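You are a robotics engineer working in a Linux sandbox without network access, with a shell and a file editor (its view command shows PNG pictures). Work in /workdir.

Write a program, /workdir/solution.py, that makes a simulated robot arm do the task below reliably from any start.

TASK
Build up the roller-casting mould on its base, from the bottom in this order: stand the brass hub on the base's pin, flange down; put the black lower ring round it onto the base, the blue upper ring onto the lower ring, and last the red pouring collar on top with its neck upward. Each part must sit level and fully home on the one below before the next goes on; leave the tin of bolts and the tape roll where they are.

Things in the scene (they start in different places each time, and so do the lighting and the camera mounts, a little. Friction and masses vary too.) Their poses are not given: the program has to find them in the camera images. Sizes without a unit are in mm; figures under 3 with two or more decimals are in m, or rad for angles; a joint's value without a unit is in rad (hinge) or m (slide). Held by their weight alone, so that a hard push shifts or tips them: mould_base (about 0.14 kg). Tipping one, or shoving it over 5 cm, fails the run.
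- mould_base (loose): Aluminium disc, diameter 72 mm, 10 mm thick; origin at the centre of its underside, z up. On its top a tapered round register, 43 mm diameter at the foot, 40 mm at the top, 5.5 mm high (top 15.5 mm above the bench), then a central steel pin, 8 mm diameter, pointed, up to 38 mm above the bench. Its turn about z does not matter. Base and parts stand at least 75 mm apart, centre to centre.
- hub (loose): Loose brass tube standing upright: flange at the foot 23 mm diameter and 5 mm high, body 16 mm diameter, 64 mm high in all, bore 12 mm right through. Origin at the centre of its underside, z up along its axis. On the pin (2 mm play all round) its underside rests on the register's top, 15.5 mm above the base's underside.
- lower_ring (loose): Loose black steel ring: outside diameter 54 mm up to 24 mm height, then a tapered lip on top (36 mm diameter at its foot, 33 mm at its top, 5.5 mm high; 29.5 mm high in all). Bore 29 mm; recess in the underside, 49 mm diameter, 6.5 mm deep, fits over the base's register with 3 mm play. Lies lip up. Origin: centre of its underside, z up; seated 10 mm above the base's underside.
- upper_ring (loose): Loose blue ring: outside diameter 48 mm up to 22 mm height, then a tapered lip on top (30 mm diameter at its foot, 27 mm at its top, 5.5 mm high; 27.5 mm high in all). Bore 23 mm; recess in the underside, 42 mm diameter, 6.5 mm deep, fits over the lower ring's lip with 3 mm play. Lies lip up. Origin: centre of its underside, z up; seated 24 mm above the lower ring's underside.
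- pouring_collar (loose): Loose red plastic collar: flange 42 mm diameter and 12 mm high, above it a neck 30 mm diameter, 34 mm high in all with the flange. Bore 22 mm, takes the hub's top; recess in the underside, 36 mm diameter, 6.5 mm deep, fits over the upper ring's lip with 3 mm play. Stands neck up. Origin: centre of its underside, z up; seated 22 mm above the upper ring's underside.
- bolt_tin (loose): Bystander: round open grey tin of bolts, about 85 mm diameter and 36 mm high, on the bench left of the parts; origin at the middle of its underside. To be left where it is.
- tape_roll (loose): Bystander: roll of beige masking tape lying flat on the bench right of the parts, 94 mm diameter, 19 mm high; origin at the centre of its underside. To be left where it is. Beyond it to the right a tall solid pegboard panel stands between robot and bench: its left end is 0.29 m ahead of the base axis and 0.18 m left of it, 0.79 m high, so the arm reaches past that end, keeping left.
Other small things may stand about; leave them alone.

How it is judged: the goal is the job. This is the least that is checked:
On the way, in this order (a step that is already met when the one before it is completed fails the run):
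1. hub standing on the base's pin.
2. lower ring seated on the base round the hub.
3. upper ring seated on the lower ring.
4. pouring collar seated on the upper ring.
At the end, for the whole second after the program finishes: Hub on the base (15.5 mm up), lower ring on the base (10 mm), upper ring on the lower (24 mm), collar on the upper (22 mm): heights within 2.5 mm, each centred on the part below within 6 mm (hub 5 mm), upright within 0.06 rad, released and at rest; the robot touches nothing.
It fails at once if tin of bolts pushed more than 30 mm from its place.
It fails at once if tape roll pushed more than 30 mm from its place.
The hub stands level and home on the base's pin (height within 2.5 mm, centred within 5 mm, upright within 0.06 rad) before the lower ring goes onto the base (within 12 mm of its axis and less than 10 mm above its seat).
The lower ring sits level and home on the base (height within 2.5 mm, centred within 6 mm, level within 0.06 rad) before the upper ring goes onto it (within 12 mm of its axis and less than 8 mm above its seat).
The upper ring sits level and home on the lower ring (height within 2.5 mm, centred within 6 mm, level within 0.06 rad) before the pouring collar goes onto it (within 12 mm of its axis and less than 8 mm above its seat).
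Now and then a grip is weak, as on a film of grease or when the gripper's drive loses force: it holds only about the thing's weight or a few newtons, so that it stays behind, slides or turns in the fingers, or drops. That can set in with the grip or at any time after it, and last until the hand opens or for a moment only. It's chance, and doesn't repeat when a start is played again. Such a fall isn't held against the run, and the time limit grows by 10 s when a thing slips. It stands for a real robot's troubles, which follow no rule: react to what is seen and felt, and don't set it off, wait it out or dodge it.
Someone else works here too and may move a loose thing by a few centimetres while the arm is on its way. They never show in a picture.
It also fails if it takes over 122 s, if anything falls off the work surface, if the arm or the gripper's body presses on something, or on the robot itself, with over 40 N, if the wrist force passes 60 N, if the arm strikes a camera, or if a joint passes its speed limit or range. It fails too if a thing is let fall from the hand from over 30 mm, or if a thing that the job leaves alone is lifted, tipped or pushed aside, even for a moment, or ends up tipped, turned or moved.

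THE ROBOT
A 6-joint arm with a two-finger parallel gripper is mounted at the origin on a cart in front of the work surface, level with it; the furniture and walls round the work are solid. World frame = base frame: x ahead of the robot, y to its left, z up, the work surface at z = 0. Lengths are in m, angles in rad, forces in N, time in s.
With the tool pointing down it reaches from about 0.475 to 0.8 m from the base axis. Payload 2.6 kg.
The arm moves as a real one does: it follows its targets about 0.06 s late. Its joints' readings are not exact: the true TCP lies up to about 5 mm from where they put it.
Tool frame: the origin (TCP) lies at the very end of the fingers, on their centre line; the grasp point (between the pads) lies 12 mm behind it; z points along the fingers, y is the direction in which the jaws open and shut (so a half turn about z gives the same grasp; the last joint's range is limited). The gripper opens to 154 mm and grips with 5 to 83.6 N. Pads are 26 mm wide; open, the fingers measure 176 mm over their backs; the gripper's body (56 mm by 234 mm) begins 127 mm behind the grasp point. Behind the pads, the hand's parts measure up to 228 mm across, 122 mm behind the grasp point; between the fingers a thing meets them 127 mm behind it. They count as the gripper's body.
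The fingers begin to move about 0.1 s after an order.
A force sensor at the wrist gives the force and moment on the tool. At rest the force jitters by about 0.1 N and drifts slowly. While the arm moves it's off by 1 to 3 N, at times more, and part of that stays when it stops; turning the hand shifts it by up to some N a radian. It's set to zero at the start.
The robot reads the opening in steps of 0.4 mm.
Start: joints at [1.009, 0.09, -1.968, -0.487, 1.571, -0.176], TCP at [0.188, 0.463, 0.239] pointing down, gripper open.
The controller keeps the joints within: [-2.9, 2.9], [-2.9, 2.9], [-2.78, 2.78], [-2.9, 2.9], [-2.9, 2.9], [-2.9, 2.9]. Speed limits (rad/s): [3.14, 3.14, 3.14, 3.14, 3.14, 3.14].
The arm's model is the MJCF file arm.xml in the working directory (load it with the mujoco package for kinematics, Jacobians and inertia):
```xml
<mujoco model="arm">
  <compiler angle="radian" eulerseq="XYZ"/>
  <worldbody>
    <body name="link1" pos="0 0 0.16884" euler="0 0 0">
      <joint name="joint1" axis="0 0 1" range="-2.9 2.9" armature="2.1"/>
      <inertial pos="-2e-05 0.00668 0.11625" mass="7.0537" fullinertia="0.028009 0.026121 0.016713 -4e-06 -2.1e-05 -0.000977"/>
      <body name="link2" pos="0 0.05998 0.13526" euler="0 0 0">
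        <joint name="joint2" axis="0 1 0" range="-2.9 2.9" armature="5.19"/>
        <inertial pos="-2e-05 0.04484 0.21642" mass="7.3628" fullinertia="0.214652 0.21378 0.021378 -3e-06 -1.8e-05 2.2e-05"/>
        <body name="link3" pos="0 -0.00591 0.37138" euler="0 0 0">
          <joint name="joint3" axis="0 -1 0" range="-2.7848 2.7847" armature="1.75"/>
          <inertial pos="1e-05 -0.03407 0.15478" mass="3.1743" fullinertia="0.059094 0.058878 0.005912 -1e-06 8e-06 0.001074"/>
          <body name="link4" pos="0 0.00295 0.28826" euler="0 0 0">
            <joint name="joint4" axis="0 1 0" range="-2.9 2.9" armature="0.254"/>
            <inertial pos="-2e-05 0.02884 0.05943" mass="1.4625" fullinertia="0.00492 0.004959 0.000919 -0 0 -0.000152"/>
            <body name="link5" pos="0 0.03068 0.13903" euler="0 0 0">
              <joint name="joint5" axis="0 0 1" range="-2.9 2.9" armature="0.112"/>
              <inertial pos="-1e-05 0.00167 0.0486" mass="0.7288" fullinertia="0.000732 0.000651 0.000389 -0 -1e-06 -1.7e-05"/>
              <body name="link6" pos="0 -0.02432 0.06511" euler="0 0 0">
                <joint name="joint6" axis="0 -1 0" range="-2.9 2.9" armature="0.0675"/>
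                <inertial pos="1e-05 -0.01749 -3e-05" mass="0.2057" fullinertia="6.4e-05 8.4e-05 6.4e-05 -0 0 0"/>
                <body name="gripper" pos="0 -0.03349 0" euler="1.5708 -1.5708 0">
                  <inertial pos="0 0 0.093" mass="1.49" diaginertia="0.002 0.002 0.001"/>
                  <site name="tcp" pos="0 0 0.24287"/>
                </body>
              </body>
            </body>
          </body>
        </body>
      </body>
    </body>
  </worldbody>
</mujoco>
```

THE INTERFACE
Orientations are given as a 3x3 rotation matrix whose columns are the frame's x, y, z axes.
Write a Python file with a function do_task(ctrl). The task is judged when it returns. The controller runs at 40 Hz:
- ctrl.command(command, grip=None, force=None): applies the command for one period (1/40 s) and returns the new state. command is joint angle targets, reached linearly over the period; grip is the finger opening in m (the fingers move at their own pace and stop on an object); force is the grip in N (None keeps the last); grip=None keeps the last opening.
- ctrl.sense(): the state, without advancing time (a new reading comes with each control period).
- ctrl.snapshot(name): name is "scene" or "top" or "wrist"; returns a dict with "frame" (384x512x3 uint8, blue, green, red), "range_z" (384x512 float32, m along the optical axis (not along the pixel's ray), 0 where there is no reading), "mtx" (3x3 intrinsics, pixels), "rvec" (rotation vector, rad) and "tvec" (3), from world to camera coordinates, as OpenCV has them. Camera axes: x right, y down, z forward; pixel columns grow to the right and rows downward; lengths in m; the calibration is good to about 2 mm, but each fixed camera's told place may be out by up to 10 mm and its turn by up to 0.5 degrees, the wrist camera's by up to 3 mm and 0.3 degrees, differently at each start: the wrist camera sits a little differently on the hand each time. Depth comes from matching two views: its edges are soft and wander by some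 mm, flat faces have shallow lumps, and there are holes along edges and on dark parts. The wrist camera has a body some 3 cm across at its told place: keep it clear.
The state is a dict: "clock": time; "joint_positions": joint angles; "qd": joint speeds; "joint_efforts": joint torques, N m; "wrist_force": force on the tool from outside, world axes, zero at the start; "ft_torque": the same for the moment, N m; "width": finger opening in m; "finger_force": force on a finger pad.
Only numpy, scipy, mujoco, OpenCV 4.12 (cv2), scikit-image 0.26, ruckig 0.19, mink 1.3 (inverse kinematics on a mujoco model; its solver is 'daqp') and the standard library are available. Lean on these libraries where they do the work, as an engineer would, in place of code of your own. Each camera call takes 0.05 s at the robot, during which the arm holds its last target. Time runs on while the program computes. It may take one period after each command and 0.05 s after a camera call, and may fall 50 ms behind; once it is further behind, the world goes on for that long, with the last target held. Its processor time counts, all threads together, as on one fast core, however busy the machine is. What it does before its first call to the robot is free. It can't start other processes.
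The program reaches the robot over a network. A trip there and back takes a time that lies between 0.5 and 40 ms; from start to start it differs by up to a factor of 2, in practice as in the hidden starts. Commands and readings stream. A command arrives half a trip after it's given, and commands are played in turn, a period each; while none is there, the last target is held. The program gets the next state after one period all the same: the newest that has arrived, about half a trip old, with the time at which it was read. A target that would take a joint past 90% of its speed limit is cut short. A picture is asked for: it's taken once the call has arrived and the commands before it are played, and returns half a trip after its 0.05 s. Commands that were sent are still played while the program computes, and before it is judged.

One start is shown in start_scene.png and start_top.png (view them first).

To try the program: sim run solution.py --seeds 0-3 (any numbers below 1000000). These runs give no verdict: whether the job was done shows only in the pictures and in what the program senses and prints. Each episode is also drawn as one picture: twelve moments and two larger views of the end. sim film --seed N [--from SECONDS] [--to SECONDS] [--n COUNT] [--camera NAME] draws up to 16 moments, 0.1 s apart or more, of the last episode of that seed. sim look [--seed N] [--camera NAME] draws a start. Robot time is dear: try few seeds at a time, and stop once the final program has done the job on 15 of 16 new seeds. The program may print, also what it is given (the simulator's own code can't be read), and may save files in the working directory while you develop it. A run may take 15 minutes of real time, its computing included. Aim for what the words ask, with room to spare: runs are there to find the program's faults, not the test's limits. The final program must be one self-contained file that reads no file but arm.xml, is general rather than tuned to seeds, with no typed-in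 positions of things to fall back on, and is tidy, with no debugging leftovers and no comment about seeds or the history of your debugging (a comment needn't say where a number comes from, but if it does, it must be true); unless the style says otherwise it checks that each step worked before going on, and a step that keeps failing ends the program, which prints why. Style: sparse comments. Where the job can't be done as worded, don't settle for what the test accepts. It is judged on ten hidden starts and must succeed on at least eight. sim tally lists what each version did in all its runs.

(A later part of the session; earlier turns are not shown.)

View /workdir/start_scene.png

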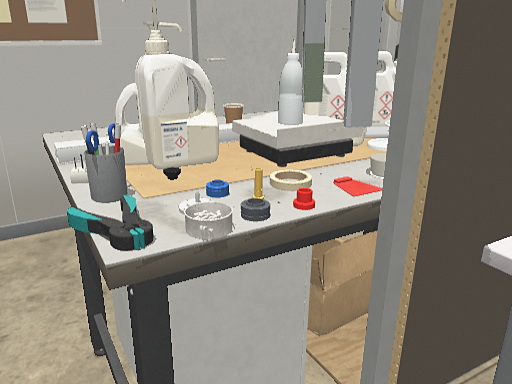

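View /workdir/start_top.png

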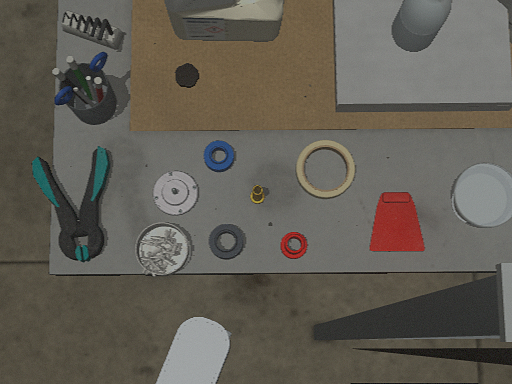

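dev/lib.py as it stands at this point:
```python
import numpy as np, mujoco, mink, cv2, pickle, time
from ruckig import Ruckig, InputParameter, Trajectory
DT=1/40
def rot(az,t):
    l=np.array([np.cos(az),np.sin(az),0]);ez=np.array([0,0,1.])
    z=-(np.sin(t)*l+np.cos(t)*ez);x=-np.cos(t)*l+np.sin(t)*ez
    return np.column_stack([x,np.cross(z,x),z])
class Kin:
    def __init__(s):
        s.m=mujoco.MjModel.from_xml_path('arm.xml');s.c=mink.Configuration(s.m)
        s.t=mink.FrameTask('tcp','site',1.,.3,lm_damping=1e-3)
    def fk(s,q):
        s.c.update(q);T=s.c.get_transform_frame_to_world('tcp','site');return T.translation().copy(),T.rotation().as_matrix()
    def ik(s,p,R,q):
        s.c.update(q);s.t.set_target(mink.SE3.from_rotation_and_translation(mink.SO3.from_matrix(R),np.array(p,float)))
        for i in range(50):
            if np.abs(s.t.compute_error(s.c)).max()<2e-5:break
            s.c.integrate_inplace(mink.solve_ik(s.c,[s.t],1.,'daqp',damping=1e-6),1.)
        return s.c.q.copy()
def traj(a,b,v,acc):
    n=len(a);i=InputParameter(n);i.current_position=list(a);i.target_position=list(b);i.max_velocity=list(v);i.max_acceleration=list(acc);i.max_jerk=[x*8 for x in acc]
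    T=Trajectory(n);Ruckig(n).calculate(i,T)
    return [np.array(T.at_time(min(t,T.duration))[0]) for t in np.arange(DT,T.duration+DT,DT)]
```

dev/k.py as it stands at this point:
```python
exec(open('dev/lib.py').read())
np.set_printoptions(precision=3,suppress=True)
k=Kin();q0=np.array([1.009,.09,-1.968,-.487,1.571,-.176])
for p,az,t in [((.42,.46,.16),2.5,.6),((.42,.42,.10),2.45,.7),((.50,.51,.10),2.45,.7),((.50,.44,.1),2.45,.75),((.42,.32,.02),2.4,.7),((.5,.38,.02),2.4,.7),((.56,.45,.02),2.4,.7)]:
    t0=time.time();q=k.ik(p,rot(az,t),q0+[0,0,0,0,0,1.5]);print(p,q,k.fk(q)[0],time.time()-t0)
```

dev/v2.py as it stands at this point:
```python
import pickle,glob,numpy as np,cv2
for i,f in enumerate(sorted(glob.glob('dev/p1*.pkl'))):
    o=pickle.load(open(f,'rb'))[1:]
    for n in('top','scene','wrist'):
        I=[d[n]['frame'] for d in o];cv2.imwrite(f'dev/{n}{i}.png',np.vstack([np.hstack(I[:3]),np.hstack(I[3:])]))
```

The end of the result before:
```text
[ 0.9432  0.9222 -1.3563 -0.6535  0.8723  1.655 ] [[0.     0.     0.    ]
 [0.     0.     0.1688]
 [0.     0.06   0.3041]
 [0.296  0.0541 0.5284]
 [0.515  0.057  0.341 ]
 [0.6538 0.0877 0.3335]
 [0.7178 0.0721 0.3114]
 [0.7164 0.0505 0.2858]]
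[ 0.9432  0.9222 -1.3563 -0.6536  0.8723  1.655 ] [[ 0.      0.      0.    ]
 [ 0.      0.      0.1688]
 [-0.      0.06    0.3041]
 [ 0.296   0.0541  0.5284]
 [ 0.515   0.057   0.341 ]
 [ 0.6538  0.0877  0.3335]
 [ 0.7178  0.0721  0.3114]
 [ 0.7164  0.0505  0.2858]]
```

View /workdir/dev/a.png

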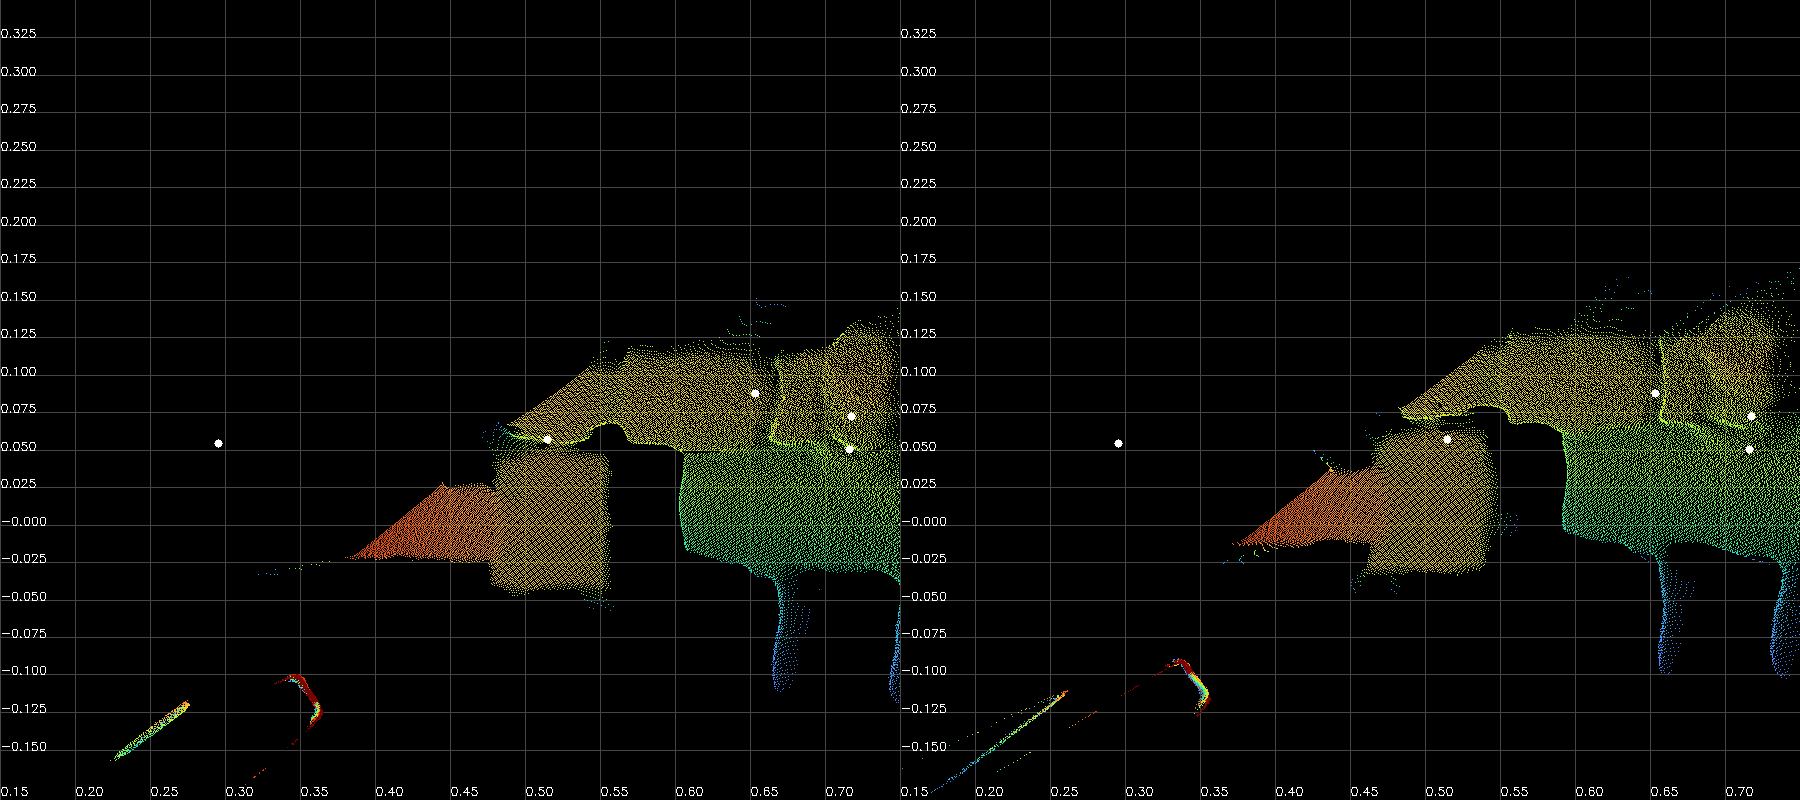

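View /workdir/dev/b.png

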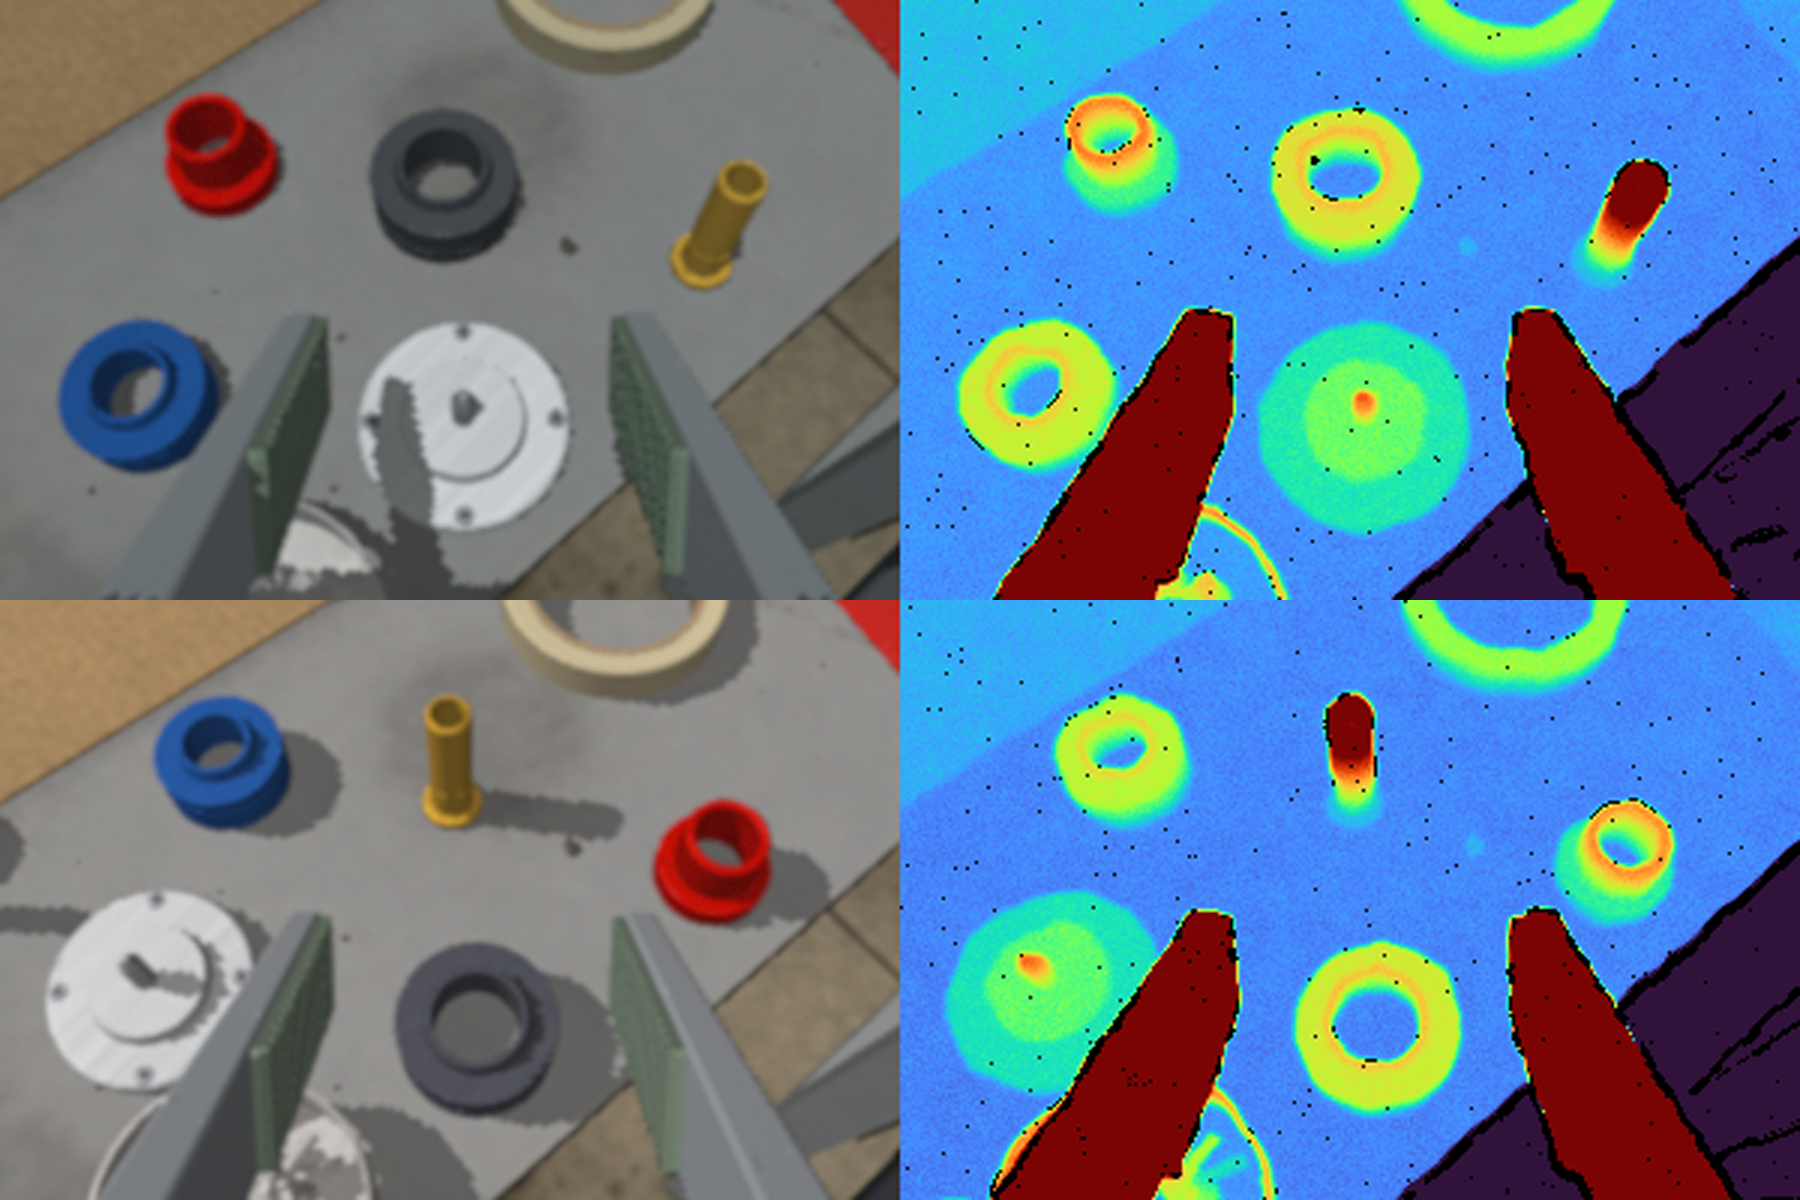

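```bash
cd /workdir; cat > dev/v4.py <<'E'
exec(open('dev/lib.py').read())
import glob
np.set_printoptions(precision=2,suppress=True,linewidth=150)
def cloud(s):
    K=s['mtx'];z=s['range_z'];v,u=np.mgrid[:384,:512]
    p=np.dstack([(u-K[0,2])/K[0,0]*z,(v-K[1,2])/K[1,1]*z,z]);R=cv2.Rodrigues(s['rvec'])[0]
    return (p-s['tvec'])@R
k=Kin();rows=[]
for f in sorted(glob.glob('dev/p1*.pkl')):
  for i,d in enumerate(pickle.load(open(f,'rb'))):
    s=d['wrist'];P=cloud(s);ok=s['range_z']>0;p,R=k.fk(d['s']['joint_positions']);T=((P-p)@R)[ok]
    Rc=cv2.Rodrigues(s['rvec'])[0];c=R.T@(-Rc.T@s['tvec']-p)
    F=T[(T[:,2]>-.05)&(T[:,2]<-.005)&(abs(T[:,0])<.02)&(abs(T[:,1])<.1)]
    y0=(np.median(F[F[:,1]>0,1])+np.median(F[F[:,1]<0,1]))/2
    B=P[ok];B=B[(abs(B[:,2])<.008)&(B[:,0]>.39)&(B[:,0]<.59)&(B[:,1]>.2)&(B[:,1]<.6)]
    A=np.c_[B[:,:2]-[.49,.42],np.ones(len(B))];w=np.ones(len(B),bool)
    for _ in range(5):
        co=np.linalg.lstsq(A[w],B[w,2],rcond=None)[0];w=abs(A@co-B[:,2])<.002
    print(i,'cam',c*1e3,'y0 %.2f x80 %.2f'%(y0*1e3,np.percentile(F[:,0],80)*1e3),'plane',co*1e3)
    if i in(2,3):
        im=np.zeros((500,900,3),'u1');G=T[(T[:,2]<.01)&(abs(T[:,1])<.13)&(abs(T[:,0])<.04)]
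        im[np.clip((-G[:,2]*2500+50).astype(int),0,499),(G[:,1]*2500+330).astype(int)]=255
        im[np.clip((-G[:,2]*2500+50).astype(int),0,499),(G[:,0]*2500+780).astype(int)]=255
        for z in range(0,180,20):cv2.line(im,(0,int(z*2.5+50)),(900,int(z*2.5+50)),(0,90,0))
        for y in range(-120,121,10):cv2.line(im,(int(y*2.5+330),0),(int(y*2.5+330),500),(0,90,0))
        for y in range(-40,41,10):cv2.line(im,(int(y*2.5+780),0),(int(y*2.5+780),500),(0,90,0))
        rows.append(im)
cv2.imwrite('dev/a.png',np.vstack([np.hstack(rows[:2]),np.hstack(rows[2:])]))
E
python dev/v4.py
```

View /workdir/dev/a.png

```text
0 cam [  84.6     2.57 -222.01] y0 1.32 x80 10.28 plane [0.37 0.22 1.87]
1 cam [  84.48    2.51 -221.67] y0 1.50 x80 9.97 plane [4.48 2.7  1.43]
2 cam [  84.49    2.52 -221.63] y0 1.45 x80 10.02 plane [3.27 2.4  1.2 ]
3 cam [  84.55    2.5  -221.74] y0 1.28 x80 10.75 plane [3.9  2.26 1.17]
4 cam [  84.51    2.5  -221.8 ] y0 1.32 x80 10.70 plane [4.21 1.91 1.08]
5 cam [  84.53    2.49 -221.77] y0 1.48 x80 10.81 plane [4.3  1.41 0.93]
6 cam [  84.55    2.48 -221.75] y0 0.69 x80 10.94 plane [4.12 1.89 1.05]
0 cam [  84.6     2.55 -222.02] y0 1.68 x80 9.90 plane [ 8.13 -3.08  4.05]
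1 cam [  84.45    2.52 -221.72] y0 1.73 x80 9.68 plane [ 0.85 -2.2   0.89]
2 cam [  84.46    2.51 -221.64] y0 1.71 x80 9.62 plane [ 0.28 -1.6   0.54]
3 cam [  84.54    2.48 -221.74] y0 1.84 x80 9.97 plane [ 0.93 -2.22  0.15]
4 cam [  84.5     2.49 -221.79] y0 1.86 x80 9.91 plane [ 1.08 -2.13  0.72]
5 cam [  84.52    2.49 -221.77] y0 1.96 x80 10.37 plane [ 1.51 -2.55  0.31]
6 cam [  84.53    2.49 -221.74] y0 0.78 x80 10.51 plane [ 0.88 -2.06 -0.01]
```

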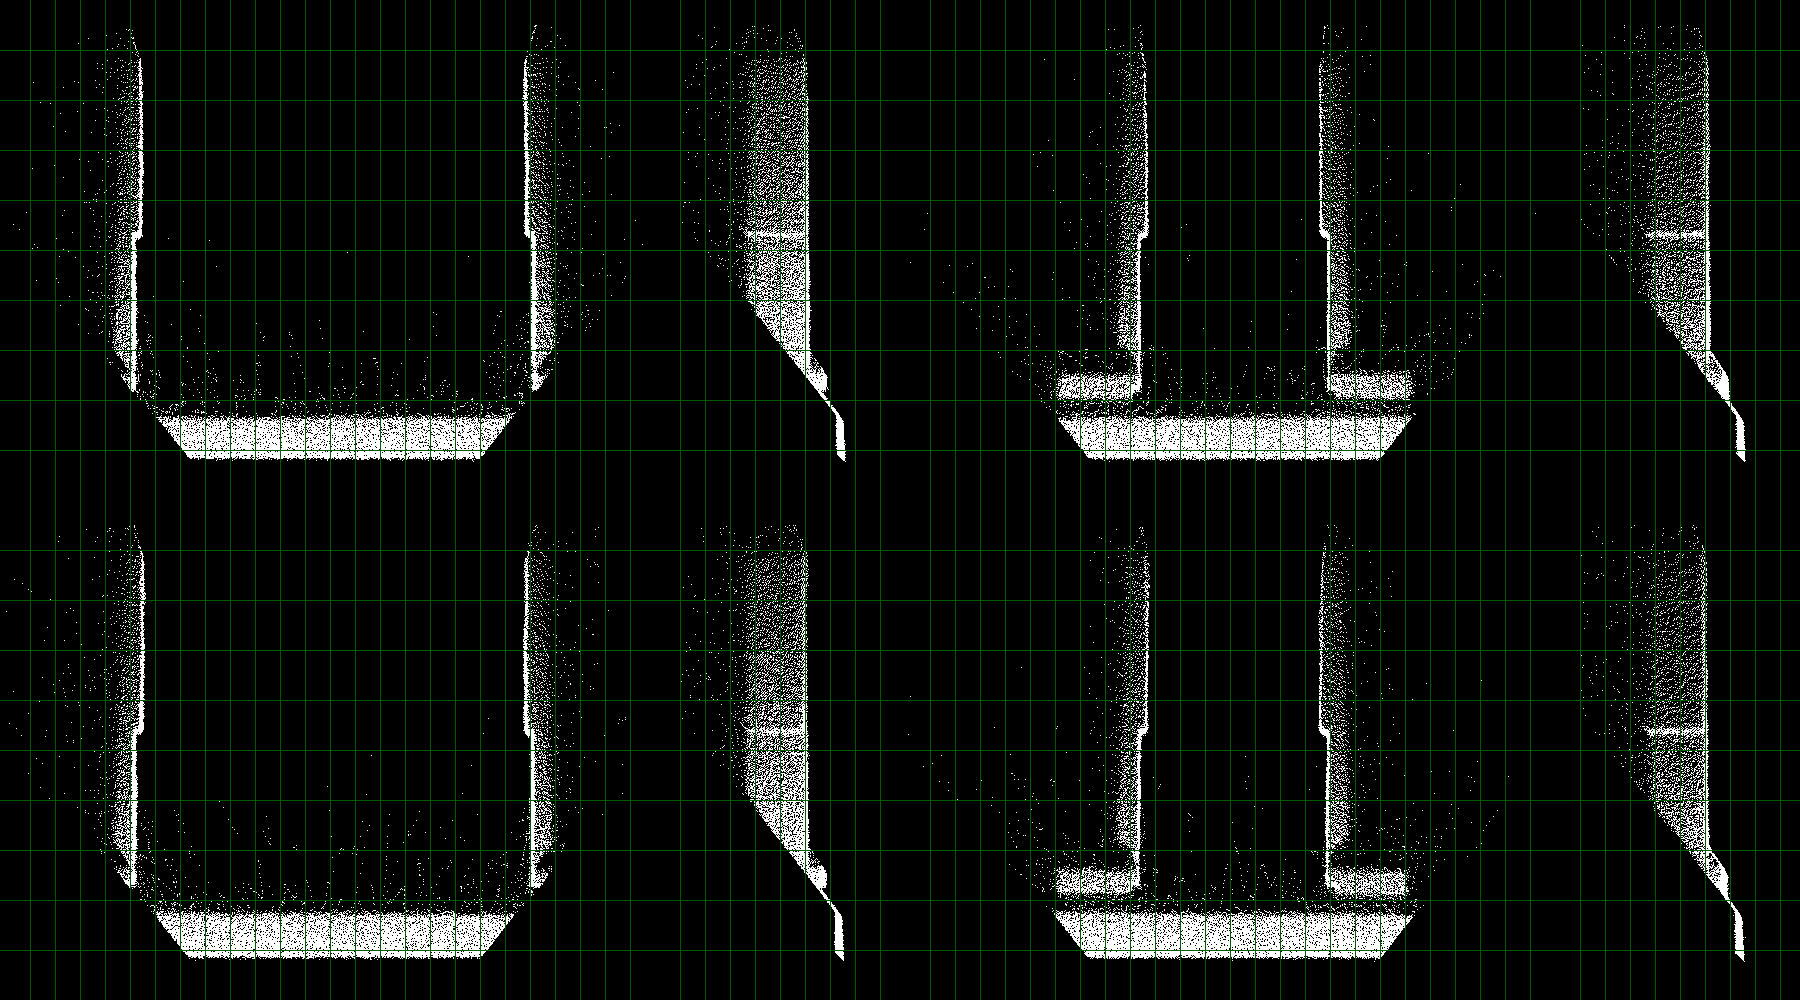

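```bash
cd /workdir; cat > dev/vision.py <<'E'
from dataclasses import dataclass

import cv2
import mink
import mujoco
import numpy as np
from ruckig import InputParameter, Ruckig, Synchronization, Trajectory
from scipy.ndimage import distance_transform_edt, map_coordinates
from scipy.optimize import least_squares
from scipy.spatial.transform import Rotation
from skimage.feature import peak_local_max

MM = 1e-3
UP = np.array([0.0, 0.0, 1.0])
PAD_HALF, FINGER_THICK = 13 * MM, 11 * MM
REACH = (0.44, 0.82)


# ---------------------------------------------------------------- parts

class Part:
    """A solid of revolution, given by its (radius, height) outline in mm, counter-clockwise."""

    CELL, PAD = 0.125 * MM, 20 * MM

    def __init__(self, name, outline, colour, contrast, grip=(0, 0), seat=0):
        self.name = name
        self.outline = np.array(outline) * MM
        self.colour = colour
        self.contrast = np.array(contrast, np.float32)  # BGR mix in which the part is bright
        self.grip_width, self.grip_height = np.array(grip) * MM
        self.seat = seat * MM  # above the base's underside
        self.radius, self.height = self.outline.max(axis=0)

        size = (np.array([self.height, self.radius]) + 2 * self.PAD) / self.CELL
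        solid = np.zeros(size.astype(int), np.uint8)
        cv2.fillPoly(solid, [np.rint((self.outline + self.PAD) / self.CELL).astype(np.int32)], 1)
        self.field = (distance_transform_edt(1 - solid) - distance_transform_edt(solid)) * self.CELL

        points, normals = [], []
        for a, b in zip(self.outline, np.roll(self.outline, -1, axis=0)):
            length = np.linalg.norm(b - a)
            count = max(1, round(length / (3 * MM)))
            for r, z in a + np.outer((np.arange(count) + 0.5) / count, b - a):
                out = spokes(max(0, round(2 * np.pi * r / (3 * MM))))
                points.append(r * out + z * UP)
                normals.append(((b - a)[1] * out - (b - a)[0] * UP) / length)
        self.skin, self.normals = np.vstack(points), np.vstack(normals)

    def distance(self, local):
        """Signed distance from points in the part's frame to its surface."""
        index = np.array([local[..., 2], np.hypot(local[..., 0], local[..., 1])])
        return map_coordinates(self.field, (index + self.PAD) / self.CELL, order=1, mode="nearest")

    def silhouette(self, eye):
        """Points of the outline seen from eye, and the outline's direction at each."""
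        points, tangents = [], []
        bearing, spread = np.arctan2(eye[1], eye[0]), np.hypot(eye[0], eye[1])
        for (r, z), (r2, z2) in zip(self.outline, np.roll(self.outline, -1, axis=0)):
            if r < 5 * MM or (self is BASE and z == 0):  # the base's wall is as grey as the bench
                continue
            out = spokes(round(2 * np.pi * r / (1.5 * MM)))
            points.append(r * out + z * UP)
            tangents.append(np.cross(UP, out))
            if r == r2 and z2 - z > 10.5 * MM and spread > r:
                for angle in bearing + np.array([-1, 1]) * np.arccos(r / spread):
                    heights = np.arange(z + 2 * MM, z2, 3 * MM)
                    points.append([[r * np.cos(angle), r * np.sin(angle), h] for h in heights])
                    tangents.append(np.tile(UP, (len(heights), 1)))
        points, tangents = np.vstack(points), np.vstack(tangents)
        rays = unit(eye - points)
        steps = np.geomspace(1 * MM, 70 * MM, 14)
        along = points[:, None] + rays[:, None] * np.r_[-steps, steps][:, None]
        grazing = self.distance(along).min(axis=1) > -0.15 * MM
        points, tangents, rays = points[grazing], tangents[grazing], rays[grazing]
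        across = unit(np.cross(tangents, rays))
        side = self.distance(points + MM * across) - self.distance(points - MM * across)
        return points, across * np.sign(side)[:, None]


def spokes(count):
    angles = np.linspace(0, 2 * np.pi, count, endpoint=False)
    return np.column_stack([np.cos(angles), np.sin(angles), np.zeros(count)])


def unit(vectors):
    return vectors / np.linalg.norm(vectors, axis=-1, keepdims=True)


# Colour tests take hue, saturation, and brightness relative to the bench.
BASE = Part("base", [(-5, 0), (36, 0), (36, 10), (21.5, 10), (20, 15.5), (4, 15.5), (4, 32), (0, 38), (-5, 38)],
            lambda h, s, v: (s < 70) & (v > 0.7), (0.33, 0.33, 0.33))
HUB = Part("hub", [(6, 0), (11.5, 0), (11.5, 5), (8, 5), (8, 64), (6, 64)],
           lambda h, s, v: (h > 12) & (h < 30) & (s > 135), (-1, 0, 1), grip=(16, 20), seat=15.5)
LOWER = Part("lower ring", [(14.5, 6.5), (24.5, 6.5), (24.5, 0), (27, 0), (27, 24), (18, 24), (16.5, 29.5),
                            (14.5, 29.5)],
             lambda h, s, v: (s < 90) & (v < 0.9), (-0.33, -0.33, -0.33), grip=(54, 5), seat=10)
UPPER = Part("upper ring", [(11.5, 6.5), (21, 6.5), (21, 0), (24, 0), (24, 22), (15, 22), (13.5, 27.5),
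                            (11.5, 27.5)],
             lambda h, s, v: (h > 98) & (h < 122) & (s > 110), (1, 0, -1), grip=(48, 5), seat=34)
COLLAR = Part("pouring collar", [(11, 6.5), (18, 6.5), (18, 0), (21, 0), (21, 12), (15, 12), (15, 34), (11, 34)],
              lambda h, s, v: ((h < 9) | (h > 171)) & (s > 130), (0, -1, 1), grip=(30, 17), seat=56)
ORDER = [HUB, LOWER, UPPER, COLLAR]


@dataclass
class Pose:
    origin: np.ndarray
    rot: np.ndarray
    score: float = 0.0

    @property
    def axis(self):
        return self.rot[:, 2]

    @property
    def tilt(self):
        return np.arccos(np.clip(self.axis[2], -1, 1))

    def to_local(self, points):
        return (points - self.origin) @ self.rot

    def to_world(self, points):
        return points @ self.rot.T + self.origin

    def nudged(self, step):
        """Shifted by step[:3] and, if given, turned about its own x and y by step[3:]."""
        turn = cv2.Rodrigues(np.r_[step[3:], 0.0, 0.0, 0.0][:3])[0]
        return Pose(self.origin + step[:3], self.rot @ turn)


# ---------------------------------------------------------------- vision

def back_project(shot):
    depth, k = shot["range_z"], shot["mtx"]
    rows, cols = np.indices(depth.shape)
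    local = np.dstack([(cols - k[0, 2]) / k[0, 0], (rows - k[1, 2]) / k[1, 1], np.ones(depth.shape)])
    return (local * depth[..., None] - shot["tvec"]) @ cv2.Rodrigues(shot["rvec"])[0]


class View:
    """One wrist picture, in which parts are found by fitting their shape to depth and outline."""

    def __init__(self, shot, tool, width):
        self.k, self.rot, self.shift = shot["mtx"], cv2.Rodrigues(shot["rvec"])[0], shot["tvec"]
        self.eye = -self.rot.T @ self.shift
        self.depth, self.points = shot["range_z"], back_project(shot)
        self.bgr = shot["frame"].astype(np.float32)

        x, y, z = np.moveaxis(tool.to_local(self.points), -1, 0)
        fingers = (abs(x) < 20 * MM) & (z < 2 * MM) & (abs(abs(y) - (width + FINGER_THICK) / 2) < 7 * MM)
        hand = (self.depth > 0) & (fingers | ((z < -0.1) & (self.depth < 0.14)))
        self.hand = cv2.dilate(hand.astype(np.uint8), np.ones((5, 5), np.uint8)) > 0
        self.valid = (self.depth > 0) & ~self.hand

        reach, height = np.hypot(self.points[..., 0], self.points[..., 1]), self.points[..., 2]
        self.valid &= (reach > REACH[0]) & (reach < REACH[1] + 0.05)
        hue, sat, val = cv2.split(cv2.cvtColor(shot["frame"], cv2.COLOR_BGR2HSV))
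        bench = self.valid & (abs(height) < 8 * MM) & (sat < 60)
        self.bench = np.median(height[bench])
        self.hsv = hue, sat, val / np.percentile(val[bench], 70)
        self.raised = self.valid & (height > self.bench + 4 * MM)

    def project(self, points):
        local = points @ self.rot.T + self.shift
        return local[:, :2] / local[:, 2:] * np.diag(self.k)[:2] + self.k[:2, 2], local[:, 2]

    def index(self, pixels):
        cols, rows = np.clip(np.rint(pixels).astype(int), 0, np.array(self.depth.shape[::-1]) - 1).T
        return rows, cols

    def find(self, part, near=None, within=0.0):
        """The best match for an upright part on the bench, or None."""
        points = self.points[part.colour(*self.hsv) & self.raised]
        heights = points[:, 2] - self.bench
        points = points[(heights > 0.2 * part.height) & (heights < (0.5 if part is BASE else 1.1) * part.height)]
        if near is not None:
            points = points[np.linalg.norm(points[:, :2] - near[:2], axis=1) < within + part.radius]
        starts = [Pose(np.r_[xy, self.bench], np.eye(3)) for xy in round_patches(points, part.radius)]
        return best([self.fit(part, start) for start in starts])

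    def fit(self, part, start, free_tilt=False):
        """Refine a rough pose; None if the part is not there."""
        colour = part.colour(*self.hsv)
        cloud = self.points[colour & self.raised]
        cloud = cloud[np.linalg.norm(cloud - start.origin, axis=1) < part.height + part.radius + 20 * MM]
        channel = self.bgr @ part.contrast
        pose = start
        for gate, search in ((12, 0), (5, 0), (3, 3.0), (3, 1.5), (3, 1.0)):
            points = cloud[part.distance(pose.to_local(cloud)) < gate * MM]
            if len(points) < 40:
                return None
            points = points[::1 + len(points) // 400]
            edges = self.match_edges(part, pose, colour, channel, search) if search else None

            def residuals(step):
                trial = pose.nudged(step)
                errors = part.distance(trial.to_local(points)) / MM
                if edges is None:
                    return errors
                local, normals, found, _ = edges
                off = np.sum((self.project(trial.to_world(local))[0] - found) * normals, axis=1)
                return np.r_[0.4 * errors, 2.5 * off]

            scale = np.array([MM, MM, MM, 0.03, 0.03])[:5 if free_tilt else 3]
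            step = least_squares(lambda u: residuals((u - 1) * scale), np.ones(len(scale)), loss="cauchy",
                                 f_scale=1.0 if search else gate / 4, diff_step=0.05, max_nfev=8).x
            pose = pose.nudged((step - 1) * scale)
        pose.score = self.coverage(part, pose, colour) * edges[3]
        return pose if pose.score > MIN_SCORE else None

    def match_edges(self, part, pose, colour, channel, search):
        """Pair points of the expected outline with steps in the picture, up to about search pixels away."""
        local, outward = part.silhouette(pose.to_local(self.eye))
        pixels, depth = self.project(pose.to_world(local))
        normals = unit(self.project(pose.to_world(local + MM * outward))[0] - pixels)
        clear = np.ones(len(local), bool)
        for offset in (0, 3):
            at = self.index(pixels + offset * normals)
            clear &= ~self.hand[at] & ((self.depth[at] > depth - 10 * MM) | (self.depth[at] == 0))
        offsets = np.arange(-6, 6.1, 0.25)
        line = pixels[:, None] + normals[:, None] * offsets[:, None]
        profile = map_coordinates(channel, [line[..., 1], line[..., 0]], order=1, mode="nearest")
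        fall, offsets = profile[:, :-6] - profile[:, 6:], offsets[3:-3]
        peak = np.argmax(fall * np.exp(-0.5 * (offsets / (1.5 * search)) ** 2), axis=1)
        around = abs(offsets - offsets[peak, None]) <= 1.25
        strength = (fall * around).max(axis=1)
        weights = np.maximum(fall - 0.6 * strength[:, None], 1e-6) * around
        shift = weights @ offsets / weights.sum(axis=1)
        found = pixels + shift[:, None] * normals
        good = clear & (strength > 5) & colour[self.index(found - 1.5 * normals)]
        support = np.sum(good & (abs(shift) < 1)) / max(clear.sum(), 20)
        return local[good], normals[good], found[good], support

    def coverage(self, part, pose, colour):
        """The share of the part's unhidden surface that is where it should be."""
        facing = np.sum(unit(pose.to_local(self.eye) - part.skin) * part.normals, axis=1).clip(0)
        pixels, depth = self.project(pose.to_world(part.skin))
        at = self.index(pixels)
        agree = colour[at] & (abs(part.distance(pose.to_local(self.points[at]))) < 3 * MM)
        hidden = ~self.valid[at] | (self.depth[at] < depth - 4 * MM)
        return facing[agree].sum() / max(facing[agree | ~hidden].sum(), 0.15 * facing.sum())


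MIN_SCORE = 0.0


def round_patches(points, radius, count=3, cell=3 * MM):
    """Centres of the best round patches of the given radius that the points form, seen from above."""
    if len(points) < 40:
        return []
    corner = points[:, :2].min(axis=0) - 2 * radius
    cells = ((points[:, :2] - corner) / cell).astype(int)
    grid = np.zeros(cells.max(axis=0) + int(2 * radius / cell), np.float32)
    grid[tuple(cells.T)] = 1
    half = int(radius / cell) + 3
    spread = np.hypot(*np.mgrid[-half:half + 1, -half:half + 1]) * cell
    kernel = (spread <= radius) - 0.7 * ((spread > radius + cell) & (spread <= half * cell))
    votes = cv2.filter2D(grid, -1, kernel)
    peaks = peak_local_max(votes, min_distance=half, threshold_rel=0.5, num_peaks=count, exclude_border=False)
    return corner + (peaks + 0.5) * cell


def best(poses):
    return max(filter(None, poses), key=lambda pose: pose.score, default=None)
E
cat > dev/t1.py <<'E'
import sys;sys.path.insert(0,'dev')
from vision import *
import lib,pickle,glob,time
np.set_printoptions(precision=1,suppress=True,linewidth=200)
k=lib.Kin();ims=[]
for f in sorted(glob.glob('dev/p1*.pkl')):
  for i,d in enumerate(pickle.load(open(f,'rb'))[1:]):
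    p,R=k.fk(d['s']['joint_positions']);t0=time.time()
    v=View(d['wrist'],Pose(p+R[:,1]*.0015,R),d['s']['width']);line=f'{i} {v.bench*1e3:.1f} {time.time()-t0:.2f}'
    im=cv2.resize(d['wrist']['frame'],None,fx=3,fy=3,interpolation=cv2.INTER_CUBIC)
    for part in [BASE]+ORDER:
        t0=time.time();o=v.find(part);dt=time.time()-t0
        if o is None: line+=' | none';continue
        o2=v.fit(part,o,True)
        line+=f' | {o.origin*1e3} {o.score:.2f} t{o2.tilt if o2 else 9:.3f} {dt:.2f}s'
        l,n,fo,_=v.match_edges(part,o,part.colour(*v.hsv),v.bgr@part.contrast,1.)
        for u in v.project(o.to_world(part.silhouette(o.to_local(v.eye))[0]))[0]:cv2.circle(im,tuple(np.rint(u*3+1).astype(int)),1,(0,0,255),-1)
        for u in fo:cv2.circle(im,tuple(np.rint(u*3+1).astype(int)),1,(0,255,0),-1)
    print(line)
    if i in(2,4):ims.append(im[350:950,350:1350])
cv2.imwrite('dev/a.png',np.vstack([np.hstack(ims[:2]),np.hstack(ims[2:])]))
E
OMP_NUM_THREADS=1 python dev/t1.py
```

View /workdir/dev/a.png

```text
0 1.4 0.74 | [431.6 422.4   0.9] 0.99 t0.003 0.14s | [424.  313.2   0.7] 0.86 t0.033 0.10s | [505.4 370.8   1.2] 0.91 t0.013 0.27s | [508.1 500.8   1.3] 0.77 t0.050 0.11s | [570.3 428.9   1.3] 0.65 t0.045 0.14s
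1 1.2 0.53 | [431.5 422.2   0.6] 0.99 t0.008 0.12s | [423.8 312.8  -0.2] 0.72 t0.042 0.07s | [505.4 370.6   0.6] 0.91 t0.013 0.26s | [507.6 500.7   1.1] 0.86 t0.049 0.08s | [570.5 428.6   0.2] 0.64 t0.045 0.16s
2 1.1 0.23 | [431.  422.3   0.5] 0.98 t0.004 0.11s | [423.5 312.9  -0.3] 0.74 t0.037 0.09s | [505.1 370.7   0.9] 0.86 t0.020 0.26s | [507.3 500.9   0.7] 0.82 t0.028 0.08s | [570.2 428.8   0.4] 0.62 t0.008 0.15s
3 1.1 0.03 | [432.2 421.6   0.6] 0.90 t0.009 0.09s | [423.7 312.1  -0.4] 0.64 t0.053 0.06s | [505.5 369.8   0.5] 0.92 t0.005 0.26s | [507.8 499.3   0.9] 0.69 t0.048 0.07s | [570.1 428.1   0.3] 0.59 t0.048 0.18s
4 1.0 0.04 | [431.7 421.8   0.6] 0.92 t0.004 0.26s | [423.1 312.    0.4] 0.68 t0.047 0.07s | [505.  370.2   0.7] 0.93 t0.016 0.24s | [508.8 500.1   1.3] 0.66 t0.116 0.10s | [569.9 428.2   0.2] 0.66 t0.044 0.20s
5 1.1 0.05 | [430.7 421.3   0.8] 0.96 t0.007 0.18s | [423.3 313.4  -0. ] 0.73 t0.036 0.08s | [505.  370.7   0.8] 0.84 t0.027 0.23s | [507.4 501.    0.9] 0.82 t0.035 0.10s | [570.1 428.8   0.5] 0.66 t0.057 0.21s
0 1.1 0.24 | [509.4 497.2   0.5] 0.98 t0.009 0.18s | [502.3 369.    1. ] 0.76 t0.038 0.06s | [425.3 419.9   0.5] 0.94 t0.056 0.23s | [568.2 428.2   0.7] 0.85 t0.032 0.10s | [418.1 313.9  -0.5] 0.58 t0.071 0.18s
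1 0.7 0.03 | [509.6 497.5  -0. ] 0.88 t0.011 0.20s | [502.7 369.1  -0.3] 0.73 t0.047 0.07s | [425.6 420.1  -0. ] 0.91 t0.062 0.28s | [567.9 428.3   0.4] 0.72 t0.029 0.09s | [418.3 314.6  -0.9] 0.68 t0.017 0.08s
2 0.4 0.03 | [509.6 496.6  -0.2] 0.78 t0.008 0.12s | [502.5 369.4  -0.1] 0.69 t0.046 0.07s | [425.9 420.3  -0.5] 0.90 t0.066 0.22s | [568.1 428.5  -0.1] 0.72 t0.036 0.08s | [418.3 314.6  -1. ] 0.60 t0.064 0.15s
3 1.0 0.03 | [509.9 497.7   0.3] 0.96 t0.002 0.10s | [502.9 368.9  -0.5] 0.71 t0.051 0.09s | [425.8 420.3   0. ] 0.96 t0.025 0.26s | [567.9 428.1   0.5] 0.78 t0.031 0.09s | [418.4 314.4  -0.7] 0.60 t0.009 0.16s
4 0.6 0.04 | [509.9 497.5  -0.1] 0.93 t0.017 0.17s | [503.  368.9  -0.9] 0.78 t0.038 0.06s | [425.7 420.3  -0.2] 0.98 t0.040 0.21s | [568.3 428.6   0. ] 0.89 t0.025 0.06s | [418.6 314.4  -0.9] 0.58 t0.075 0.18s
5 0.2 0.02 | [509.9 496.2  -0.5] 0.77 t0.008 0.08s | [502.5 369.3  -0.3] 0.70 t0.041 0.06s | [425.7 420.3  -0.4] 1.00 t0.027 0.22s | [568.4 428.4  -0. ] 0.71 t0.034 0.07s | [418.4 314.4  -1.3] 0.60 t0.068 0.14s
```

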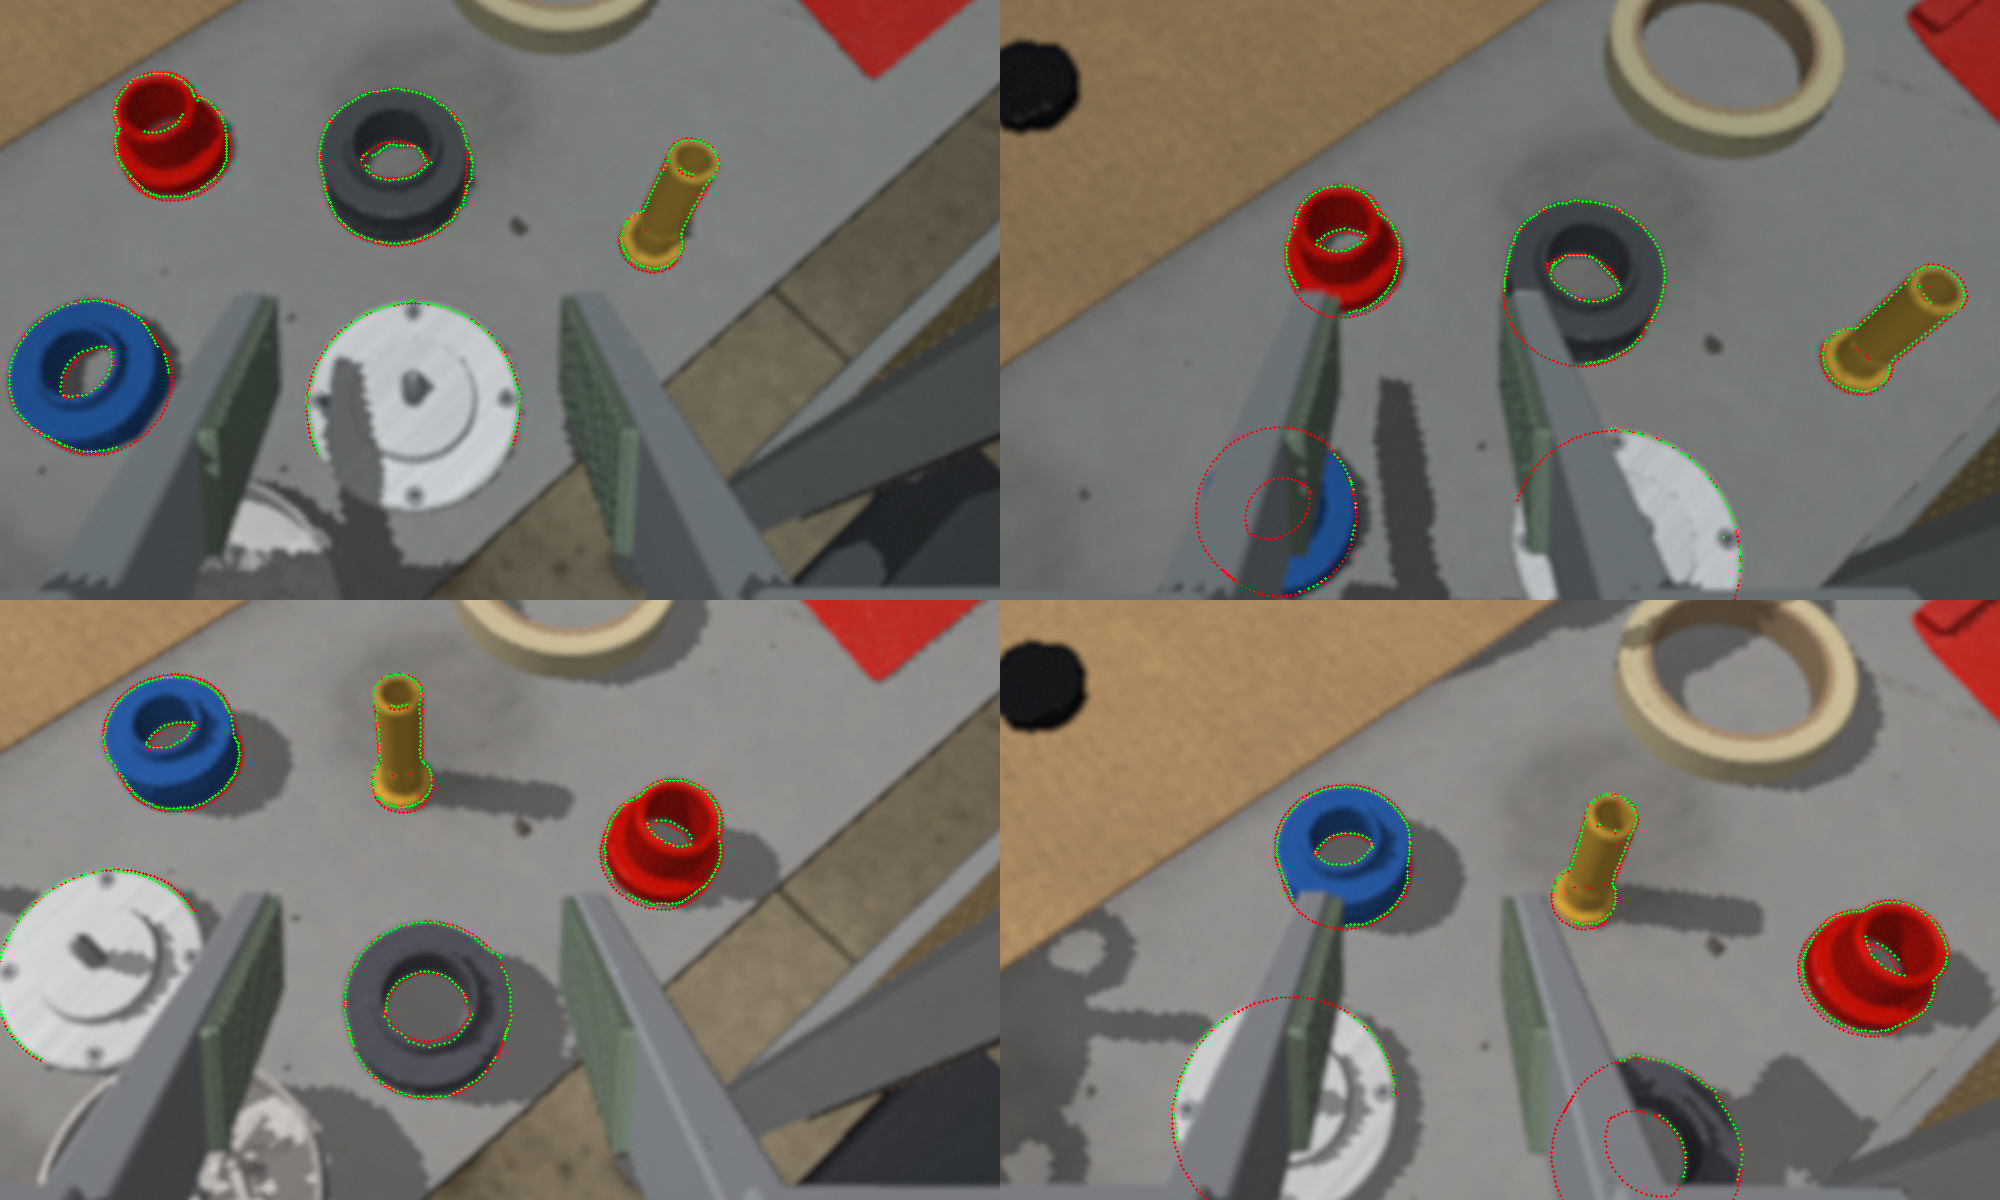

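```bash
cd /workdir; python - <<'E'
s=open('dev/vision.py').read()
s=s.replace("steps = np.geomspace(1 * MM, 70 * MM, 14)","steps = np.geomspace(1 * MM, 70 * MM, 22)")
s=s.replace('self.bgr = shot["frame"].astype(np.float32)','self.bgr = (shot["frame"].astype(np.float32)/128)**CFG["g"]*128')
s=s.replace("return np.r_[0.4 * errors, 2.5 * off]","return np.r_[CFG['wd'] * errors, 2.5 * (off-CFG['b']*off.mean())]")
s=s.replace("MIN_SCORE = 0.0","MIN_SCORE = 0.0\nCFG=dict(g=1,wd=.4,b=0)")
open('dev/vision.py','w').write(s)
E
cat > dev/t2.py <<'E'
import sys;sys.path.insert(0,'dev')
from vision import *
import lib,pickle,glob,time
np.set_printoptions(precision=2,suppress=True,linewidth=200)
k=lib.Kin()
data=[pickle.load(open(f,'rb'))[1:] for f in sorted(glob.glob('dev/p1*.pkl'))]
def view(d):
    p,R=k.fk(d['s']['joint_positions']);return View(d['wrist'],Pose(p+R[:,1]*.0015,R),d['s']['width'])
ref=[{P:view(D[1]).find(P) for P in [BASE]+ORDER} for D in data]
def ev(tag):
    V=[[view(d) for d in D] for D in data];print(tag)
    for P in [BASE]+ORDER:
        sd=[];sc=[];ti=[];bi=[];dz=[]
        for Vs,r in zip(V,ref):
            o=[v.fit(P,r[P]) for v in Vs];sd.append(np.std([x.origin[:2] for x in o],axis=0));sc+=[x.score for x in o];dz+=[x.origin[2]-v.bench for x,v in zip(o,Vs)]
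            ti+=[v.fit(P,r[P],True).tilt for v in Vs]
            for v,x in zip(Vs,o):
                l,n,f,_=v.match_edges(P,x,P.colour(*v.hsv),v.bgr@P.contrast,1.);e=np.sum((f-v.project(x.to_world(l))[0])*n,1);bi.append((e.mean(),e.std()))
        print(f'  {P.name:15s} sd {np.mean(sd)*1e3:.2f} score {np.mean(sc):.2f}/{min(sc):.2f} tilt {np.mean(ti):.3f}/{max(ti):.3f} bias,sd {np.mean(bi,0)} dz {np.mean(dz)*1e3:.2f}')
ev('orig')
CFG['g']=2.2;ev('gamma')
CFG['g']=1
HUB.contrast=np.float32([-1,0,.3]);UPPER.contrast=np.float32([.3,0,-1]);COLLAR.contrast=np.float32([0,-1,.3]);ev('dark')
CFG['g']=2.2;ev('dark gamma')
CFG['g']=1;CFG['b']=1;ev('dark bias')
E
OMP_NUM_THREADS=1 python dev/t2.py
```

```text
orig
  base            sd 0.40 score 0.92/0.77 tilt 0.008/0.017 bias,sd [-0.22  0.44] dz -0.58
  hub             sd 0.29 score 0.72/0.64 tilt 0.043/0.053 bias,sd [-0.54  0.49] dz -1.13
  lower ring      sd 0.23 score 0.92/0.85 tilt 0.031/0.066 bias,sd [-0.09  0.5 ] dz -0.55
  upper ring      sd 0.38 score 0.77/0.67 tilt 0.043/0.113 bias,sd [-0.57  0.37] dz -0.25
  pouring collar  sd 0.21 score 0.61/0.57 tilt 0.050/0.070 bias,sd [-0.7   0.61] dz -1.12
gamma
  base            sd 0.47 score 0.88/0.75 tilt 0.010/0.018 bias,sd [-0.28  0.52] dz -0.56
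  hub             sd 0.28 score 0.67/0.55 tilt 0.045/0.062 bias,sd [-0.43  0.57] dz -0.48
  lower ring      sd 0.24 score 0.90/0.78 tilt 0.016/0.037 bias,sd [0.14 0.51] dz -0.35
  upper ring      sd 0.21 score 0.83/0.59 tilt 0.016/0.049 bias,sd [-0.28  0.46] dz -0.26
  pouring collar  sd 0.21 score 0.82/0.76 tilt 0.038/0.048 bias,sd [-0.46  0.49] dz -0.79
dark
  base            sd 0.40 score 0.92/0.77 tilt 0.008/0.017 bias,sd [-0.22  0.44] dz -0.58
  hub             sd 0.27 score 0.75/0.68 tilt 0.040/0.048 bias,sd [-0.47  0.41] dz -1.68
  lower ring      sd 0.23 score 0.92/0.85 tilt 0.031/0.066 bias,sd [-0.09  0.5 ] dz -0.55
  upper ring      sd 0.26 score 0.86/0.74 tilt 0.035/0.048 bias,sd [-0.45  0.31] dz -0.40
  pouring collar  sd 0.31 score 0.68/0.58 tilt 0.062/0.087 bias,sd [-0.65  0.53] dz -1.10
dark gamma
  base            sd 0.47 score 0.88/0.75 tilt 0.010/0.018 bias,sd [-0.28  0.52] dz -0.56
  hub             sd 0.28 score 0.78/0.74 tilt 0.028/0.037 bias,sd [-0.22  0.33] dz -0.54
  lower ring      sd 0.24 score 0.90/0.78 tilt 0.016/0.037 bias,sd [0.14 0.51] dz -0.35
  upper ring      sd 0.23 score 0.87/0.70 tilt 0.009/0.033 bias,sd [-0.08  0.21] dz -0.24
  pouring collar  sd 0.20 score 0.90/0.86 tilt 0.030/0.039 bias,sd [-0.22  0.29] dz -0.79
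dark bias
  base            sd 0.29 score 0.86/0.33 tilt 0.008/0.013 bias,sd [-0.67  0.22] dz -0.44
  hub             sd 0.29 score 0.84/0.77 tilt 0.019/0.027 bias,sd [-0.52  0.27] dz -0.62
  lower ring      sd 0.25 score 0.92/0.82 tilt 0.022/0.059 bias,sd [-0.11  0.5 ] dz -0.42
  upper ring      sd 0.24 score 0.92/0.83 tilt 0.012/0.022 bias,sd [-0.51  0.21] dz -0.10
  pouring collar  sd 0.21 score 0.78/0.51 tilt 0.009/0.019 bias,sd [-0.74  0.25] dz -0.35
```

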